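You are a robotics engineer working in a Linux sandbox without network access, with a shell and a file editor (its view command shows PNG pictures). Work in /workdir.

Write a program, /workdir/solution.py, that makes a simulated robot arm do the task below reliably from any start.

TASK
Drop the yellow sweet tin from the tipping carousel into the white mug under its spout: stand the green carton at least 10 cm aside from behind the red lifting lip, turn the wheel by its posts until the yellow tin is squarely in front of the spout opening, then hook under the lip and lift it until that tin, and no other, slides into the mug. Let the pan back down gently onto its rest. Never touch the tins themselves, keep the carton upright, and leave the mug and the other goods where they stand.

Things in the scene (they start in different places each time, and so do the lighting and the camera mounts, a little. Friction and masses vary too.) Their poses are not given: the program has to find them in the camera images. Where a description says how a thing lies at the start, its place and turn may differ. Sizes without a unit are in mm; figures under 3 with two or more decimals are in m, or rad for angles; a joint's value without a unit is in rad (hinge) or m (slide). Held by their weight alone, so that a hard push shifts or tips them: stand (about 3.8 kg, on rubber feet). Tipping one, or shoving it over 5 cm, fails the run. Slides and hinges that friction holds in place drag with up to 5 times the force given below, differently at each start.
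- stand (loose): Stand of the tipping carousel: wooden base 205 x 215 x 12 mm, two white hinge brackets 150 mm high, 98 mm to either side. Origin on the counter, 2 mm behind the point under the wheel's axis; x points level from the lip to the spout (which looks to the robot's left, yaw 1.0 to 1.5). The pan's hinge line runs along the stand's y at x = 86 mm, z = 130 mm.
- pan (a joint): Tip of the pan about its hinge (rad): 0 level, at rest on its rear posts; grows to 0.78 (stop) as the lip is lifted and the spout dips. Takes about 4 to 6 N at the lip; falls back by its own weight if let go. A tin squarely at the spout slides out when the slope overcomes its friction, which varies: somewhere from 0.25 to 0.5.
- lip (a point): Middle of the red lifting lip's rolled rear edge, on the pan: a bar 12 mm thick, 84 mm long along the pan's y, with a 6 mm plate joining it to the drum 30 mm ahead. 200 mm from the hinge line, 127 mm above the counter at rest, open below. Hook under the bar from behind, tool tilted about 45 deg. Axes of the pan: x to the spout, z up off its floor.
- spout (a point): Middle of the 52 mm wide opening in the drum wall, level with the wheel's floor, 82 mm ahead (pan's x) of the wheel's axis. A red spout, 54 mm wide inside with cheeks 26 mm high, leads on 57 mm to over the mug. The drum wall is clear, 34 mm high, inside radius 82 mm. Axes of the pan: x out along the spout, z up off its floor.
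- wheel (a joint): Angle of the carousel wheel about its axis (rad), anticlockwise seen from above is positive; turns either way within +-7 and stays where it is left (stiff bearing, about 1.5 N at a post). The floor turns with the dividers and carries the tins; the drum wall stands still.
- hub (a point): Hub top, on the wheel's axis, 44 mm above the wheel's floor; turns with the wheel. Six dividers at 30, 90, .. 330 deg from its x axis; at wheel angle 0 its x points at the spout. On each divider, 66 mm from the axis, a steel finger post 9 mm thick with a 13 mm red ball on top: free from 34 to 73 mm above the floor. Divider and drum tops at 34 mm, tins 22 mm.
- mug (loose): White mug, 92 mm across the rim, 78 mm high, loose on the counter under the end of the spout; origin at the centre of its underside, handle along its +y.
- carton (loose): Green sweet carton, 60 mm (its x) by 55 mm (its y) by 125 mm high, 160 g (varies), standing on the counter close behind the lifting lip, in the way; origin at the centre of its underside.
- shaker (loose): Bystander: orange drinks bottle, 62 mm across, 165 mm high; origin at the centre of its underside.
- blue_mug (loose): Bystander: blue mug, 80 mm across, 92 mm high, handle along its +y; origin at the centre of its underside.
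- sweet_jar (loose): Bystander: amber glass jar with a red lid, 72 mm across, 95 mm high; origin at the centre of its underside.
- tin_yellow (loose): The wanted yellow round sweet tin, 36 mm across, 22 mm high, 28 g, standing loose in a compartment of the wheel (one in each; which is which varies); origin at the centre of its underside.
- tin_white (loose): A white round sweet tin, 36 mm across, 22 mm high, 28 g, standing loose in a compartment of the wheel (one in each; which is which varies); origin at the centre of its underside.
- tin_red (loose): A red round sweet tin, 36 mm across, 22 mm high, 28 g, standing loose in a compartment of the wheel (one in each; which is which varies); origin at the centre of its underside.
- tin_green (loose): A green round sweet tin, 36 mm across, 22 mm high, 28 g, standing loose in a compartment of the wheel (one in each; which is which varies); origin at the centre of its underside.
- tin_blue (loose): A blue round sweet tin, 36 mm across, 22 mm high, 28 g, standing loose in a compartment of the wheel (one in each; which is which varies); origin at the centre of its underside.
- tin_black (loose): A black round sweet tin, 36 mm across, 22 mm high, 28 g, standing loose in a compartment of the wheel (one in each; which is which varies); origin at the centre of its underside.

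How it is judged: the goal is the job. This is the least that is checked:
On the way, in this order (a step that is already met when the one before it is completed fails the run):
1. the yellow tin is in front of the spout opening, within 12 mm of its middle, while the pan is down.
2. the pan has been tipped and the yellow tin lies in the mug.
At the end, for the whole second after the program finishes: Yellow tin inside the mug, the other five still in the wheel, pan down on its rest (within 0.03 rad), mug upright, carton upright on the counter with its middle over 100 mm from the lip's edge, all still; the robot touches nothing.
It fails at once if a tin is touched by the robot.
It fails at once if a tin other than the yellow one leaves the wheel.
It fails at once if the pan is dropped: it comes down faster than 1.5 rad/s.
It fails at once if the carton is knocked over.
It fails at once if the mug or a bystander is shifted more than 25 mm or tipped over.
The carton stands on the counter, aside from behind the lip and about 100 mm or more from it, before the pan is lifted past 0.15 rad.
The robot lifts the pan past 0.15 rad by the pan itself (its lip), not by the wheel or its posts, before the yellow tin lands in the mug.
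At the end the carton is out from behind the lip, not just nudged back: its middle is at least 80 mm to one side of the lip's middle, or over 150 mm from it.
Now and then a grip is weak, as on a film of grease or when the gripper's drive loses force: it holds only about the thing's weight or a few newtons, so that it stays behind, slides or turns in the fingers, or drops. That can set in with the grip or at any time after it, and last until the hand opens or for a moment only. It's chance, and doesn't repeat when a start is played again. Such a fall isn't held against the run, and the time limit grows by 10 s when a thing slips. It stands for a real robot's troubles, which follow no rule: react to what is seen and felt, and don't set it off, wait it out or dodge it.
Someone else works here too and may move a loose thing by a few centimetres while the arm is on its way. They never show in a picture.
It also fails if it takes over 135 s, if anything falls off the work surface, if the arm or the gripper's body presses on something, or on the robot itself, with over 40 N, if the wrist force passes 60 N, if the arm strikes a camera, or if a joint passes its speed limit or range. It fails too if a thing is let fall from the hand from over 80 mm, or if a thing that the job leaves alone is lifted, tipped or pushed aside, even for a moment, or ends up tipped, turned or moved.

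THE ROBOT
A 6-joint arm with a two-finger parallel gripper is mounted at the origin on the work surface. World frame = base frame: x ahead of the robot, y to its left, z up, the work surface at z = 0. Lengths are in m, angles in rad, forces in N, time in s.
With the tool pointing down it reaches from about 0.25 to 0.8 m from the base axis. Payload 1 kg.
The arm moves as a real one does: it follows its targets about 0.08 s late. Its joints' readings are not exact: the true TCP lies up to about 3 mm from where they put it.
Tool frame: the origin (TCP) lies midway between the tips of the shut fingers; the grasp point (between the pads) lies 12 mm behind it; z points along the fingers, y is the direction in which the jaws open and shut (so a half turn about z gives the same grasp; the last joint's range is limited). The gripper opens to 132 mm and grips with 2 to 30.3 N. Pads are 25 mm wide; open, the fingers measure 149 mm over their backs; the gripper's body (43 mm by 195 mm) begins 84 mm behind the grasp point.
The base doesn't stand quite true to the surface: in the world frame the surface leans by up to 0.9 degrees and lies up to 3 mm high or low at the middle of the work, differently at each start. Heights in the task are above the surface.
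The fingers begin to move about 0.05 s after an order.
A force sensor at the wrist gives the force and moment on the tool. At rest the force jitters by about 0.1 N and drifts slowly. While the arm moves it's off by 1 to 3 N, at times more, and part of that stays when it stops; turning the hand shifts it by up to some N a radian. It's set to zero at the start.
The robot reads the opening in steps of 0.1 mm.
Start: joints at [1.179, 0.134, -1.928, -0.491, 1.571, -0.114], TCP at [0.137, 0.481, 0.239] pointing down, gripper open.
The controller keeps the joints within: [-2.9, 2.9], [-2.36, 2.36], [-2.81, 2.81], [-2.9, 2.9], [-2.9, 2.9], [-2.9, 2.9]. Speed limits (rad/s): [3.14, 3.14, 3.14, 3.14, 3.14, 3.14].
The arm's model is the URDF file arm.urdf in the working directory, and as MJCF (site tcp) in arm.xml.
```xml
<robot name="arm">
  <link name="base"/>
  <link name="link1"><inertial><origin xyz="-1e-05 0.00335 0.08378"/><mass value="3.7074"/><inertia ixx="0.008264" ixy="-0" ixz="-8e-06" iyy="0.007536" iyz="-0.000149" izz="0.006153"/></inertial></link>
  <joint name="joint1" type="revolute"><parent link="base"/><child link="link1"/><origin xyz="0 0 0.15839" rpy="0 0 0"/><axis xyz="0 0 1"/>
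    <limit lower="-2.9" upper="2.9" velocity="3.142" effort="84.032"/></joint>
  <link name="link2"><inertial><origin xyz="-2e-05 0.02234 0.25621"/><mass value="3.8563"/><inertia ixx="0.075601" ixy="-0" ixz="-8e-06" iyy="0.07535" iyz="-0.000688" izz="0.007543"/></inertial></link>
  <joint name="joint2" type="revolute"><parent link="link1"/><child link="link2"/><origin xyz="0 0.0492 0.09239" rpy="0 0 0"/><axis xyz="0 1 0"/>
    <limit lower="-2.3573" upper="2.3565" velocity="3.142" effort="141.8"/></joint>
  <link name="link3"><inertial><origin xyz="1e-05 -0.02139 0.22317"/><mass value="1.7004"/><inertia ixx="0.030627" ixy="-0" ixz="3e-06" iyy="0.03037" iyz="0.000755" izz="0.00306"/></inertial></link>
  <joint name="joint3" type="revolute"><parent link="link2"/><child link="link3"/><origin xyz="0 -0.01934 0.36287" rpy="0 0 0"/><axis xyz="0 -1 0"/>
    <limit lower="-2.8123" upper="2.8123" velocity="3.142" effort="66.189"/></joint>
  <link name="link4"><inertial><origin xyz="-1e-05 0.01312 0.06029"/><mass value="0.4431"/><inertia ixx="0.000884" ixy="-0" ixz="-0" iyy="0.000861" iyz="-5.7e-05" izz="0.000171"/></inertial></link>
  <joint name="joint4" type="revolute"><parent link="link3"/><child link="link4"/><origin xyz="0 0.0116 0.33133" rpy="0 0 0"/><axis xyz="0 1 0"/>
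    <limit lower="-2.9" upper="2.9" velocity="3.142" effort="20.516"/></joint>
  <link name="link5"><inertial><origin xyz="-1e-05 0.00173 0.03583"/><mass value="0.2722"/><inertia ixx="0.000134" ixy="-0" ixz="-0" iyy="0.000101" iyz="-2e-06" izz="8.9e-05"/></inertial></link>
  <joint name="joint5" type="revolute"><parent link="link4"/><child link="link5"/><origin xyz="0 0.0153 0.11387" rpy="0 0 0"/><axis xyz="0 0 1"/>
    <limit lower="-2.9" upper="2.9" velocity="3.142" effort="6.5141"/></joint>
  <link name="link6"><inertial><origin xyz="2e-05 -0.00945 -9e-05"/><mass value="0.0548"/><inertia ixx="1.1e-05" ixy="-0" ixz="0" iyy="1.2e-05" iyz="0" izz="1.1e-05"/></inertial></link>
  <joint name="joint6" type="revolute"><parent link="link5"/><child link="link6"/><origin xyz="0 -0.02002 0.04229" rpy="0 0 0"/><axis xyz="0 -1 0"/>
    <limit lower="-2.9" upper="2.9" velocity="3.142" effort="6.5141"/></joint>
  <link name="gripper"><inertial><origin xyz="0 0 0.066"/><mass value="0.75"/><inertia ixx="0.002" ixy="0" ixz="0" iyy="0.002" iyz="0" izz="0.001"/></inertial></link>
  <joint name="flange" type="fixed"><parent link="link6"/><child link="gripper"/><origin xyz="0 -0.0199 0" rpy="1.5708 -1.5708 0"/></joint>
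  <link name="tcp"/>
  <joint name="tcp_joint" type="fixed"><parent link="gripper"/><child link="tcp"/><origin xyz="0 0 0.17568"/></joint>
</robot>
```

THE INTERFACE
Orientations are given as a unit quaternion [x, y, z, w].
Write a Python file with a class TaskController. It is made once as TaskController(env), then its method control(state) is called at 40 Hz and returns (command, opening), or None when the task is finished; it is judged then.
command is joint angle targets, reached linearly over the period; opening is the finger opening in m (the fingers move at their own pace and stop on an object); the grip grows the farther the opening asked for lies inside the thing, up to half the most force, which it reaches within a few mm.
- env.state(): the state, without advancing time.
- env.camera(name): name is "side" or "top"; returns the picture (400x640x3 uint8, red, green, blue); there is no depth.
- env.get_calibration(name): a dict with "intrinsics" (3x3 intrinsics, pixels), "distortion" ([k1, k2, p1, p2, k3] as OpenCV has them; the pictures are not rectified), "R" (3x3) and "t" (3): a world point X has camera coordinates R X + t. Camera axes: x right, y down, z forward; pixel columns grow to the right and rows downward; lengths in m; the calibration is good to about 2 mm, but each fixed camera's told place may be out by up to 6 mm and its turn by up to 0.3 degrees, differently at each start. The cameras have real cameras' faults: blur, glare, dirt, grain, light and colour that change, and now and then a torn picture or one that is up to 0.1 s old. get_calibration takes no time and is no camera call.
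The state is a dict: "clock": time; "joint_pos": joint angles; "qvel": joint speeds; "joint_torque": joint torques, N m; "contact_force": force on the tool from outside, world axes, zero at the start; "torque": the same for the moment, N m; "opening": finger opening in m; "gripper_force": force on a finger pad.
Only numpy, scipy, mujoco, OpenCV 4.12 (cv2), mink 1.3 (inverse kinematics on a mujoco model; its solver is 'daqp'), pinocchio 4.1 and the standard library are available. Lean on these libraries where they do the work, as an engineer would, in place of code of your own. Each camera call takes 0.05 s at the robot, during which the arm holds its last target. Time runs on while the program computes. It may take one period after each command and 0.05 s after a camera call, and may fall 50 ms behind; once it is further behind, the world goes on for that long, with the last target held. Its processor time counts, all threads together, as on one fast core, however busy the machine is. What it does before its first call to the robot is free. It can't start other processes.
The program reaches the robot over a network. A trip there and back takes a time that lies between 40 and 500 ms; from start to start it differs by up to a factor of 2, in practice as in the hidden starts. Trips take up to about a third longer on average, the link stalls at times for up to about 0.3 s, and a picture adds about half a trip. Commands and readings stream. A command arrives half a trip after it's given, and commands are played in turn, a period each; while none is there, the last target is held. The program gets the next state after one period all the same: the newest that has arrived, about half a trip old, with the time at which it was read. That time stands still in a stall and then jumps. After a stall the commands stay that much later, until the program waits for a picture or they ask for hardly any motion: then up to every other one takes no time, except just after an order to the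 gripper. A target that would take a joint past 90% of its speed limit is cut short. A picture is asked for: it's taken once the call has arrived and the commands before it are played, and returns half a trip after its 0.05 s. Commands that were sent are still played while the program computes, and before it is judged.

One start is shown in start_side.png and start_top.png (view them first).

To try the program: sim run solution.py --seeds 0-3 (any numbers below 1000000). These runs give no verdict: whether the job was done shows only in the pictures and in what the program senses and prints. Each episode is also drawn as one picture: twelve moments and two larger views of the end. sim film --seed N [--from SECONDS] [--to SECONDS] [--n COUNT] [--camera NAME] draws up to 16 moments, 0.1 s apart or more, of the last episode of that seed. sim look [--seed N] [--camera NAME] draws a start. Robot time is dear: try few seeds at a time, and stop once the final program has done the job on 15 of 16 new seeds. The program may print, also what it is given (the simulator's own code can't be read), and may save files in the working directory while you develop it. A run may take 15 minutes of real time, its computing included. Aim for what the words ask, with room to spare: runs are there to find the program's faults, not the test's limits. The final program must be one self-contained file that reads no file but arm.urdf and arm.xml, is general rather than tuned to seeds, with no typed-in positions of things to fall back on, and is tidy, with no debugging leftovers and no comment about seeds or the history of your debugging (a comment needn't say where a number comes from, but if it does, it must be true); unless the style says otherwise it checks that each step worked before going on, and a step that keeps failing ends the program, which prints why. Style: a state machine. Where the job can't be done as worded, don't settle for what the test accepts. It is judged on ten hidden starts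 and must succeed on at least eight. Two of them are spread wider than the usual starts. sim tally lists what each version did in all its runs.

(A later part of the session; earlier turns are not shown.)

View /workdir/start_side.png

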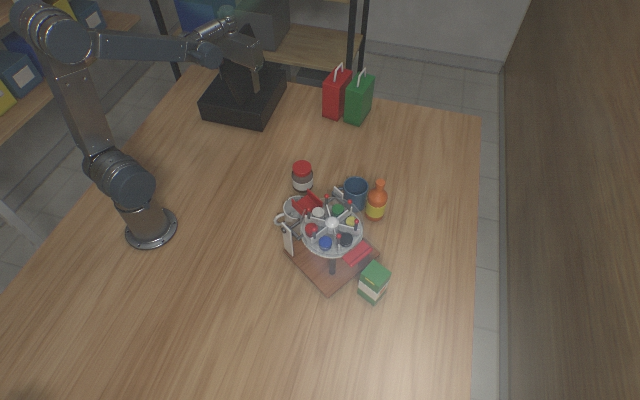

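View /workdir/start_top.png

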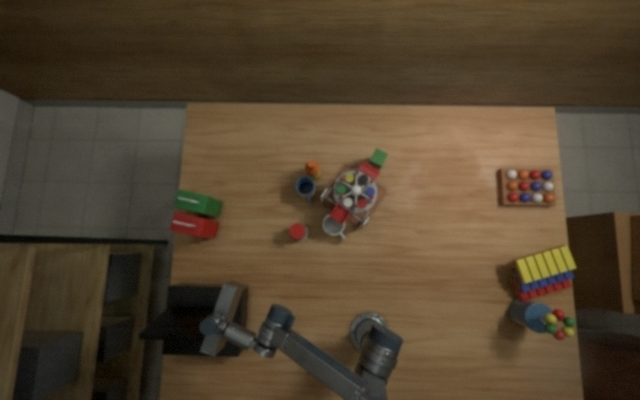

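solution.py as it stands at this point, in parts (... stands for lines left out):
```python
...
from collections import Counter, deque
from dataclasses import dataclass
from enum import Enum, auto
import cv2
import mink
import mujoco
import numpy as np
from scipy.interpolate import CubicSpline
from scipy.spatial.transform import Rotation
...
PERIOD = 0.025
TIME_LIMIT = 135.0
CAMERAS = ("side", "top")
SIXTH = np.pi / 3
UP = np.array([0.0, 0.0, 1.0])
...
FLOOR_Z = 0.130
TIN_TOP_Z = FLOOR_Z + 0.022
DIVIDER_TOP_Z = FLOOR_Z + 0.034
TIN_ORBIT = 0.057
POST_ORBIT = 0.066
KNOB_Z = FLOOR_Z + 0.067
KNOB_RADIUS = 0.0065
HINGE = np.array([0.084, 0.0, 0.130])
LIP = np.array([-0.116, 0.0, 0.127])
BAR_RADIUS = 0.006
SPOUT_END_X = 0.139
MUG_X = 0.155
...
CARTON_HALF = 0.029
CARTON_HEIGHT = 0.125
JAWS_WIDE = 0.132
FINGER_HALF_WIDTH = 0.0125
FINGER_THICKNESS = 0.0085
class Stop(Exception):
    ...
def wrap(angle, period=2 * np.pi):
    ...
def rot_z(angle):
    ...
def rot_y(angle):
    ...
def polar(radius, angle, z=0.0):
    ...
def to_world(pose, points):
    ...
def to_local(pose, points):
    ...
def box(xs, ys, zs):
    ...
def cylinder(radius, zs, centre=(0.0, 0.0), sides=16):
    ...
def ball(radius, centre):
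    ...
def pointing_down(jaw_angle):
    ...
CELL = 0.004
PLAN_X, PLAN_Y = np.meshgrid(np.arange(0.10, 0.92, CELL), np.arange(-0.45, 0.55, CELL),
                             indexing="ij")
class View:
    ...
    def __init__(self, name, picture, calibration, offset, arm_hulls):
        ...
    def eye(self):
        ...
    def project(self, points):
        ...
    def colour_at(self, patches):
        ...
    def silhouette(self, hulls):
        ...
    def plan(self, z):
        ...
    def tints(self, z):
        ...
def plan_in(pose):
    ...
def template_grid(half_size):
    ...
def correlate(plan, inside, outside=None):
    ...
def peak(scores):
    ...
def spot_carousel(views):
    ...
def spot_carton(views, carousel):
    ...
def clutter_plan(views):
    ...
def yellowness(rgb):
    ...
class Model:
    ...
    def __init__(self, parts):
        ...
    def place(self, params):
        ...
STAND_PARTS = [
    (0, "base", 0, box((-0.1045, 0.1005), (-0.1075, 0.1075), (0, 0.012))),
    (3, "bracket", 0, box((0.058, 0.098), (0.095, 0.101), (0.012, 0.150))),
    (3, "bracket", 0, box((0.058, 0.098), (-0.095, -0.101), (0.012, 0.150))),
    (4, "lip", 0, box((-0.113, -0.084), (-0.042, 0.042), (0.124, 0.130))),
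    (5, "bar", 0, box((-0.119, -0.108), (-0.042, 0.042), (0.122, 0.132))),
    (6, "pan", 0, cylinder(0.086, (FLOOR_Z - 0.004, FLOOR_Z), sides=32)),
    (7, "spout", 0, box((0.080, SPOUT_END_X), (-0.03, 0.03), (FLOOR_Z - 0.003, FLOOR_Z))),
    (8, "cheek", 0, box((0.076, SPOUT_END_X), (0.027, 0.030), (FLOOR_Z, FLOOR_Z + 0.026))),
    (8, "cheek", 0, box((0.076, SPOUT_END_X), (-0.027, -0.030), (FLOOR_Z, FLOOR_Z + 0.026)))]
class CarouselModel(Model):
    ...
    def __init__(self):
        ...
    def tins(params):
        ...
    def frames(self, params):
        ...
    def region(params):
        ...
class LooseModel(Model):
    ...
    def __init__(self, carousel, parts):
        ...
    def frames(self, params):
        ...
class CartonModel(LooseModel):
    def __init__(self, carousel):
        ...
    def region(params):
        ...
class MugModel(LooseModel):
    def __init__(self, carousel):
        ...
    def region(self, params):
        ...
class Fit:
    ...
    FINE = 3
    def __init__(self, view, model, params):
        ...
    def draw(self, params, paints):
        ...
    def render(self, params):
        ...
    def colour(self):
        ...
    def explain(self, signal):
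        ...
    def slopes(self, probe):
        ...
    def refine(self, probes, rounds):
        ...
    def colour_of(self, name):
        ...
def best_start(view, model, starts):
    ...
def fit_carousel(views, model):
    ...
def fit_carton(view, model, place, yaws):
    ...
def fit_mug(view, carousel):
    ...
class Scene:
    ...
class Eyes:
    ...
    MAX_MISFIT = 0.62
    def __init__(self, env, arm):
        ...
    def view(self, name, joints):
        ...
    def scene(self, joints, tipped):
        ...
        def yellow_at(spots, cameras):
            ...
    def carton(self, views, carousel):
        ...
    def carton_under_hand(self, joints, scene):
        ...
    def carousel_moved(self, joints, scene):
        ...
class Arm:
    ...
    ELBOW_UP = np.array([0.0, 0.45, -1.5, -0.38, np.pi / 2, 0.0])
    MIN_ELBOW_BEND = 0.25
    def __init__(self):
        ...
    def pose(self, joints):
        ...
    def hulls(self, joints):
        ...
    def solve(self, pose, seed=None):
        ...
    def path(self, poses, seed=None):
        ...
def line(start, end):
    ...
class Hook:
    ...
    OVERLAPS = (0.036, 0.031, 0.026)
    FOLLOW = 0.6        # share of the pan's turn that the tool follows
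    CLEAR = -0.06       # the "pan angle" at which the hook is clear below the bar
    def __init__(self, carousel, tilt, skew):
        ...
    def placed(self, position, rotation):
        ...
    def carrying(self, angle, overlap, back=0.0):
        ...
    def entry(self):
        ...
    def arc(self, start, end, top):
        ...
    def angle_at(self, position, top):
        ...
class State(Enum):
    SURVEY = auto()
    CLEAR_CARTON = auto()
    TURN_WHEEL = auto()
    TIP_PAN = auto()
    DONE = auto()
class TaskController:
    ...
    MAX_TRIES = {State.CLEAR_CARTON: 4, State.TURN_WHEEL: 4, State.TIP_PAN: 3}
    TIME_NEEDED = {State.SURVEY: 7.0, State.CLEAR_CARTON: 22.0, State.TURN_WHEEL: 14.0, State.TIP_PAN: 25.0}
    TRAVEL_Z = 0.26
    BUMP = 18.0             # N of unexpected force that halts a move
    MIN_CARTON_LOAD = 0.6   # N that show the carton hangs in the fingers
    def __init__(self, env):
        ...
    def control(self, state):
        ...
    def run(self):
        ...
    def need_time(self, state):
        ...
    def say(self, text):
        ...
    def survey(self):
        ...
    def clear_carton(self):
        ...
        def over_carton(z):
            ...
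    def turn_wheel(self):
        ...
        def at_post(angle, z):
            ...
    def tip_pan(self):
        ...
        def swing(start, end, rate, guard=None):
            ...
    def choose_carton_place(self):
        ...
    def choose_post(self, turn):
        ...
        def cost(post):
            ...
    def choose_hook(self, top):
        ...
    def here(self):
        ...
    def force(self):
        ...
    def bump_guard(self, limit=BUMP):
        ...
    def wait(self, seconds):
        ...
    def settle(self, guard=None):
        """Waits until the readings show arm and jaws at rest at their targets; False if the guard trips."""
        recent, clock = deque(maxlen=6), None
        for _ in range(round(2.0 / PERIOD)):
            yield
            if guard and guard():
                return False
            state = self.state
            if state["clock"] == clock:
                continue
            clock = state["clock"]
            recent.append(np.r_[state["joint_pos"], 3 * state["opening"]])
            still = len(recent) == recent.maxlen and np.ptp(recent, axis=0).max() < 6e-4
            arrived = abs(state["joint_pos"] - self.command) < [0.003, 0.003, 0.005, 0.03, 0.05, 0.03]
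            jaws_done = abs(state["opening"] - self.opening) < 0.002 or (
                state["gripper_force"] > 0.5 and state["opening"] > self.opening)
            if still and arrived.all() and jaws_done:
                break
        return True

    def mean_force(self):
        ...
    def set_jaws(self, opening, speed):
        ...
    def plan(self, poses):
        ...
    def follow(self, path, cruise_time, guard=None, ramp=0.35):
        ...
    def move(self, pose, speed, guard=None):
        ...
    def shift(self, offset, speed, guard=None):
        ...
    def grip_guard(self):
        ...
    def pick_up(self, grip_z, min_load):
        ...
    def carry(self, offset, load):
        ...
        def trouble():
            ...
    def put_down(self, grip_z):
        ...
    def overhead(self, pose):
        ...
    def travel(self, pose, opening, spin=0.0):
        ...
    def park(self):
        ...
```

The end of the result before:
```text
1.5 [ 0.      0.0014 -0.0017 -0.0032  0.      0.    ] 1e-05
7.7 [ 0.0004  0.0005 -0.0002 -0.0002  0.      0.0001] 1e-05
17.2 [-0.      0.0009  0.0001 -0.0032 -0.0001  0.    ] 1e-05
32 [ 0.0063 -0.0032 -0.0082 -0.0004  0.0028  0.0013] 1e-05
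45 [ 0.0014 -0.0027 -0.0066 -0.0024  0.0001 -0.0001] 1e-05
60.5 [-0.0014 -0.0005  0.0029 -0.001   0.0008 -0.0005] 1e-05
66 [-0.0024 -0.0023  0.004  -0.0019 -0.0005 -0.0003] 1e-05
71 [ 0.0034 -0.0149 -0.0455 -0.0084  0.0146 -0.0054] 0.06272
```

```bash
cd /workdir; python - <<'E'
s=open('solution.py').read()
s=s.replace('self.command) < [0.003, 0.003, 0.005, 0.03, 0.05, 0.03]','self.command).max() < 0.013').replace('arrived.all()','arrived')
open('solution.py','w').write(s)
E
cat solution.py devtail.py > dev.py; time sim run dev.py --seeds 1-4
```

```text
seed 1: ran (68.69 s, 1.4 s of it while the program computed)
  peaks (forces smoothed over 0.04 s; joint_speed as a share of its limit): {'wrist_N': 12.64, 'joint_speed': 0.45}
  printed:
    [  1.2 s] carton 8 mm aside, yellow tin at [-29.  49.] mm
    [ 10.4 s] carton gripped at 55.0 mm, load 2.2 N
    [ 24.5 s] carton 178 mm aside, yellow tin at [-29.  49.] mm
    [ 24.5 s] turning the wheel by -120 deg
    [ 40.7 s] carton 179 mm aside, yellow tin at [57. -1.] mm
    [ 40.7 s] hooking the lip with the tool tilted 43 deg and skewed -10 deg
    [ 51.0 s] the lip bears 4.2 N on the hook
    [ 67.1 s] carton 178 mm aside, yellow tin out of the wheel
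    [ 67.1 s] done: the yellow tin lies in the mug
    key 550781
seed 2: ran (66.14 s, 1.42 s of it while the program computed)
  peaks (forces smoothed over 0.04 s; joint_speed as a share of its limit): {'wrist_N': 7.47, 'joint_speed': 0.45}
  printed:
    [  1.1 s] carton 16 mm aside, yellow tin at [-30.  50.] mm
    [  9.8 s] carton gripped at 55.1 mm, load 1.5 N
    [ 23.1 s] carton 177 mm aside, yellow tin at [-30.  50.] mm
    [ 23.1 s] turning the wheel by -121 deg
    [ 38.7 s] carton 177 mm aside, yellow tin at [57.  5.] mm
    [ 38.7 s] hooking the lip with the tool tilted 41 deg and skewed -18 deg
    [ 48.8 s] the lip bears 4.1 N on the hook
    [ 64.6 s] carton 177 mm aside, yellow tin out of the wheel
    [ 64.6 s] done: the yellow tin lies in the mug
    key 565783
seed 3: ran (65.42 s, 1.55 s of it while the program computed)
  peaks (forces smoothed over 0.04 s; joint_speed as a share of its limit): {'wrist_N': 7.91, 'joint_speed': 0.45}
  printed:
    [  1.4 s] carton 11 mm aside, yellow tin at [28. 49.] mm
    [ 10.4 s] carton gripped at 55.1 mm, load 1.2 N
    [ 24.5 s] carton 183 mm aside, yellow tin at [28. 49.] mm
    [ 24.5 s] turning the wheel by -60 deg
    [ 38.2 s] carton 183 mm aside, yellow tin at [58. -3.] mm
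    [ 38.2 s] hooking the lip with the tool tilted 39 deg and skewed -25 deg
    [ 48.0 s] the lip bears 5.4 N on the hook
    [ 63.9 s] carton 184 mm aside, yellow tin out of the wheel
    [ 63.9 s] done: the yellow tin lies in the mug
    key 541439
seed 4: ran (69.83 s, 1.5 s of it while the program computed)
  peaks (forces smoothed over 0.04 s; joint_speed as a share of its limit): {'wrist_N': 19.93, 'joint_speed': 0.46}
  printed:
    [  1.6 s] carton 2 mm aside, yellow tin at [28. 51.] mm
    [ 11.6 s] carton gripped at 55.0 mm, load 2.1 N
    [ 26.0 s] carton 182 mm aside, yellow tin at [28. 51.] mm
    [ 26.0 s] turning the wheel by -61 deg
    [ 41.1 s] carton 182 mm aside, yellow tin at [58. -3.] mm
    [ 41.1 s] hooking the lip with the tool tilted 45 deg and skewed 0 deg
    [ 51.8 s] the lip bears 4.4 N on the hook
    [ 68.1 s] carton 181 mm aside, yellow tin out of the wheel
    [ 68.1 s] done: the yellow tin lies in the mug
    key 527155
seed 1 drawn, picture: /workdir/pics/film_21_1.png
seed 2 drawn, picture: /workdir/pics/film_21_2.png
seed 3 drawn, picture: /workdir/pics/film_21_3.png
seed 4 drawn, picture: /workdir/pics/film_21_4.png
4 run

real	1m51.331s
user	0m0.038s
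sys	0m0.015s
```

```bash
cd /workdir; python plot.py 550781; cp a.png c.png; python plot.py 527155; python -c "
import cv2,numpy as np
cv2.imwrite('b.png',np.vstack([cv2.imread(f'pics/film_21_{i}.png')[780:1100] for i in (1,2,3,4)]))
cv2.imwrite('a.png',np.vstack([cv2.imread('c.png')[:440],cv2.imread('a.png')[:440]]))"; sim film --seed 3 --from 44 --to 60 --n 12 --camera side
```

View /workdir/a.png

View /workdir/b.png

```text
picture: /workdir/pics/part_0_3.png
```

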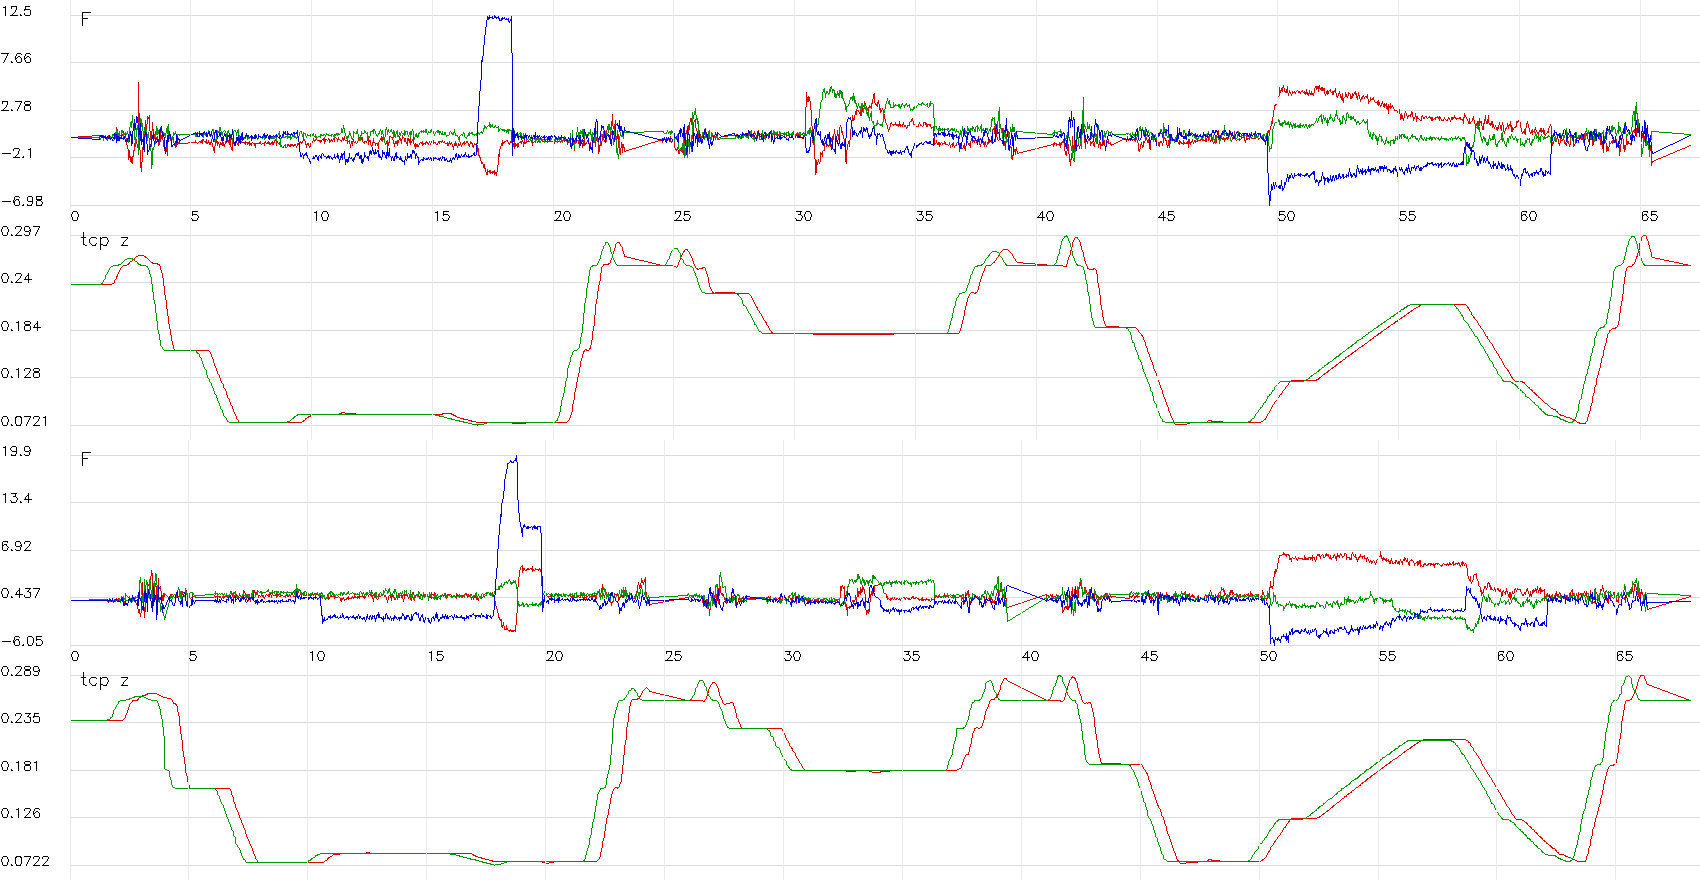

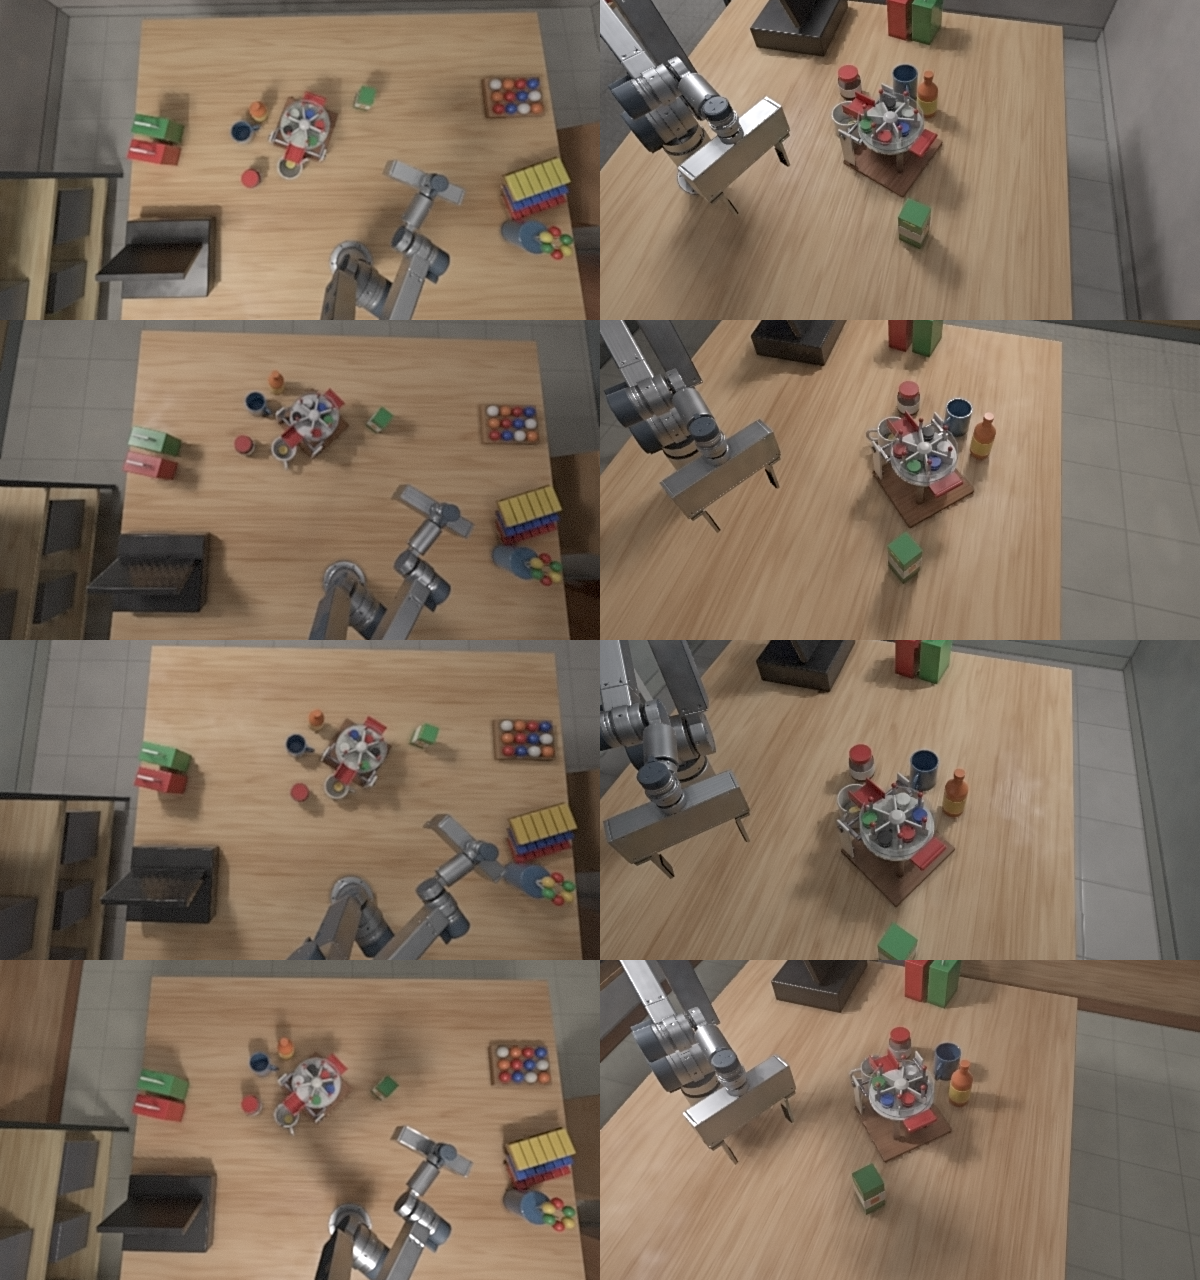

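View /workdir/pics/part_0_3.png

```bash
cd /workdir; cat > t4.py <<'E'
from solution import *
import solution as S,pickle,sys,glob
np.set_printoptions(precision=1,suppress=True,linewidth=200)
# replay saved pictures: print misfits of every fit that decides something
class Env:
    def __init__(s,d):s.d=d;s.i=0
    def camera(s,n):
        p=s.d['pics'][s.i];assert p[1]==n;s.i+=1;return p[2]
    def get_calibration(s,n):return s.d['cal'][n]
last=[]
r0=Fit.refine
def r1(s,*a):
    r0(s,*a);last.append(s);return s
Fit.refine=r1
for k in sys.argv[1:]:
    d=pickle.load(open(f'data/r_{k}.pkl','rb'));e=Env(d);E=Eyes(e,Arm());P=d['pics'];print(k)
    while e.i<len(P):
        t,n,_,q=P[e.i];last.clear()
        if e.i+1<len(P) and P[e.i+1][1]=='top':
            r=E.scene(q,e.i+2==len(P))
            if not isinstance(r,str):sc=r
            c=[f for f in last if isinstance(f.model,CarouselModel)][1::2]
            print(f' {t:.0f} scene',r if isinstance(r,str) else '',[round(float(f.misfit),2) for f in last][1::2],'gap',(c[0].params-c[1].params)[:2]*1e3,np.degrees((c[0].params-c[1].params)[2:4]),'pose',sc.carousel[:2]*1e3,np.degrees(sc.carousel[2:4]),'mug',sc.mug*1e3,'tin',None if sc.tin is None else sc.tin[:2]*1e3)
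        elif Arm().pose(q)[0][2]<.165:
            r=E.carton_under_hand(q,sc);f=last[-1];print(f' {t:.0f} carton',round(f.seen,2),round(float(f.misfit),2),(f.params-sc.carton)[:2]*1e3)
        else:
            r=E.carousel_moved(q,sc)
            if last:f=last[-1];print(f' {t:.0f} moved',r,round(f.seen,2),round(float(f.misfit),2),(f.params-sc.carousel)[:2]*1e3)
            else:print(f' {t:.0f} hidden')
E
OMP_NUM_THREADS=1 python t4.py 550781 565783 541439 527155
```

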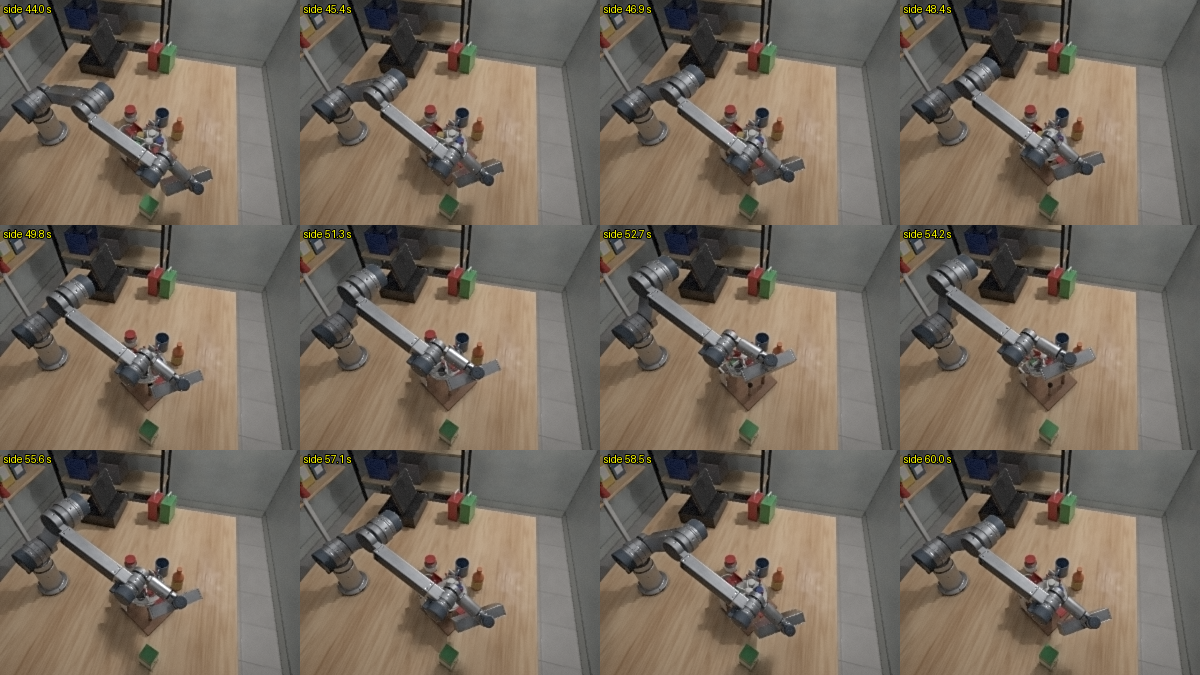

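```text
550781
 0 scene  [0.23, 0.37, 0.38, 0.21] gap [-7.  13.9] [0. 1.] pose [505.5 167.7] [159.   36.4] mug [154.2  -2.4] tin [-28.6  49.3]
 5 carton 0.68 0.44 [0.4 0.3]
 23 scene  [0.24, 0.38, 0.28, 0.2] gap [-0.2 -0.3] [0.  1.2] pose [505.4 167.4] [158.9  36.4] mug [154.8  -1.7] tin [-28.7  48.8]
 27 moved False 1.0 0.4 [-0.1 -0. ]
 39 scene  [0.24, 0.38, 0.29, 0.2] gap [-0.   0.1] [0.1 0.7] pose [505.6 167.8] [159.   34.8] mug [154.9  -1.6] tin [57.4 -1.1]
 43 moved False 0.55 0.47 [-0.2  0.2]
 66 scene  [0.24, 0.42, 0.28, 0.2] gap [-0.5  0.1] [0.3 0.1] pose [505.  167.7] [158.9  34.5] mug [154.3  -1.2] tin None
565783
 0 scene  [0.29, 0.46, 0.36, 0.24] gap [0.6 0.3] [-0.6 -1. ] pose [613.3 127.4] [134.8  15.8] mug [153.1   1.9] tin [-29.5  49.7]
 5 carton 0.74 0.39 [ 3.2 -0.5]
 22 scene  [0.26, 0.46, 0.24, 0.27] gap [-0.5  0.1] [-0.8 -1.3] pose [613.1 127.4] [134.7  15.6] mug [152.7   1.7] tin [-29.9  49.8]
 26 moved False 1.0 0.49 [0.1 0.1]
 37 scene  [0.25, 0.44, 0.24, 0.28] gap [-0.4 -0.3] [-0.9 -0.9] pose [613.  127.2] [134.8  20.2] mug [153.3   1.2] tin [57.4  4.6]
 42 hidden
 63 scene  [0.28, 0.49, 0.24, 0.29] gap [-0.5 -0.3] [-0.9 -0.8] pose [612.8 127.4] [135.   20.1] mug [152.4   0.6] tin None
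541439
 0 scene  [0.28, 0.39, 0.3, 0.15] gap [-1.3  0.1] [1.7 0.8] pose [550.2 -16.8] [148.8  23.2] mug [150.4   7.4] tin [28.3 48.7]
 5 carton 0.51 0.47 [ 0.2 -3.3]
 23 scene  [0.26, 0.39, 0.26, 0.18] gap [-0.3 -0.2] [1.8 1.2] pose [550.1 -16.9] [148.8  23.4] mug [149.8   7.4] tin [28.3 48.6]
 27 moved False 1.0 0.41 [0.2 0.1]
 37 scene  [0.24, 0.39, 0.26, 0.18] gap [ 0.1 -0.4] [1.8 1.2] pose [550.4 -17.1] [148.8  21. ] mug [150.8   7.4] tin [57.8 -3. ]
 41 moved False 0.32 0.47 [-0.1  0. ]
 63 scene  [0.26, 0.4, 0.26, 0.18] gap [-0.6  0.5] [1.8 0. ] pose [550.  -16.6] [148.8  20.4] mug [148.   13.2] tin None
527155
 0 scene  [0.23, 0.38, 0.32, 0.19] gap [-0.7 -0.4] [-1.3 -0.4] pose [514.9 136.2] [133.4  15.5] mug [154.2   6.2] tin [27.9 50.6]
 5 carton 0.91 0.39 [ 1.6 -0.8]
 24 scene  [0.25, 0.36, 0.34, 0.23] gap [0.5 0.4] [-1.7 -0.5] pose [515.1 136. ] [133.2  15.6] mug [156.7   7.9] tin [28.1 50.8]
 28 moved False 0.99 0.42 [-0.7 -0.1]
 39 scene  [0.26, 0.37, 0.35, 0.24] gap [0.7 0.2] [-1.7 -0.7] pose [515. 136.] [133.2  11.4] mug [156.6   7.8] tin [57.8 -3. ]
 44 hidden
 66 scene  [0.27, 0.38, 0.35, 0.22] gap [-0.1 -0.5] [-1.9  1.3] pose [514.4 135.8] [133.   12.2] mug [157.5   8.5] tin None
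```

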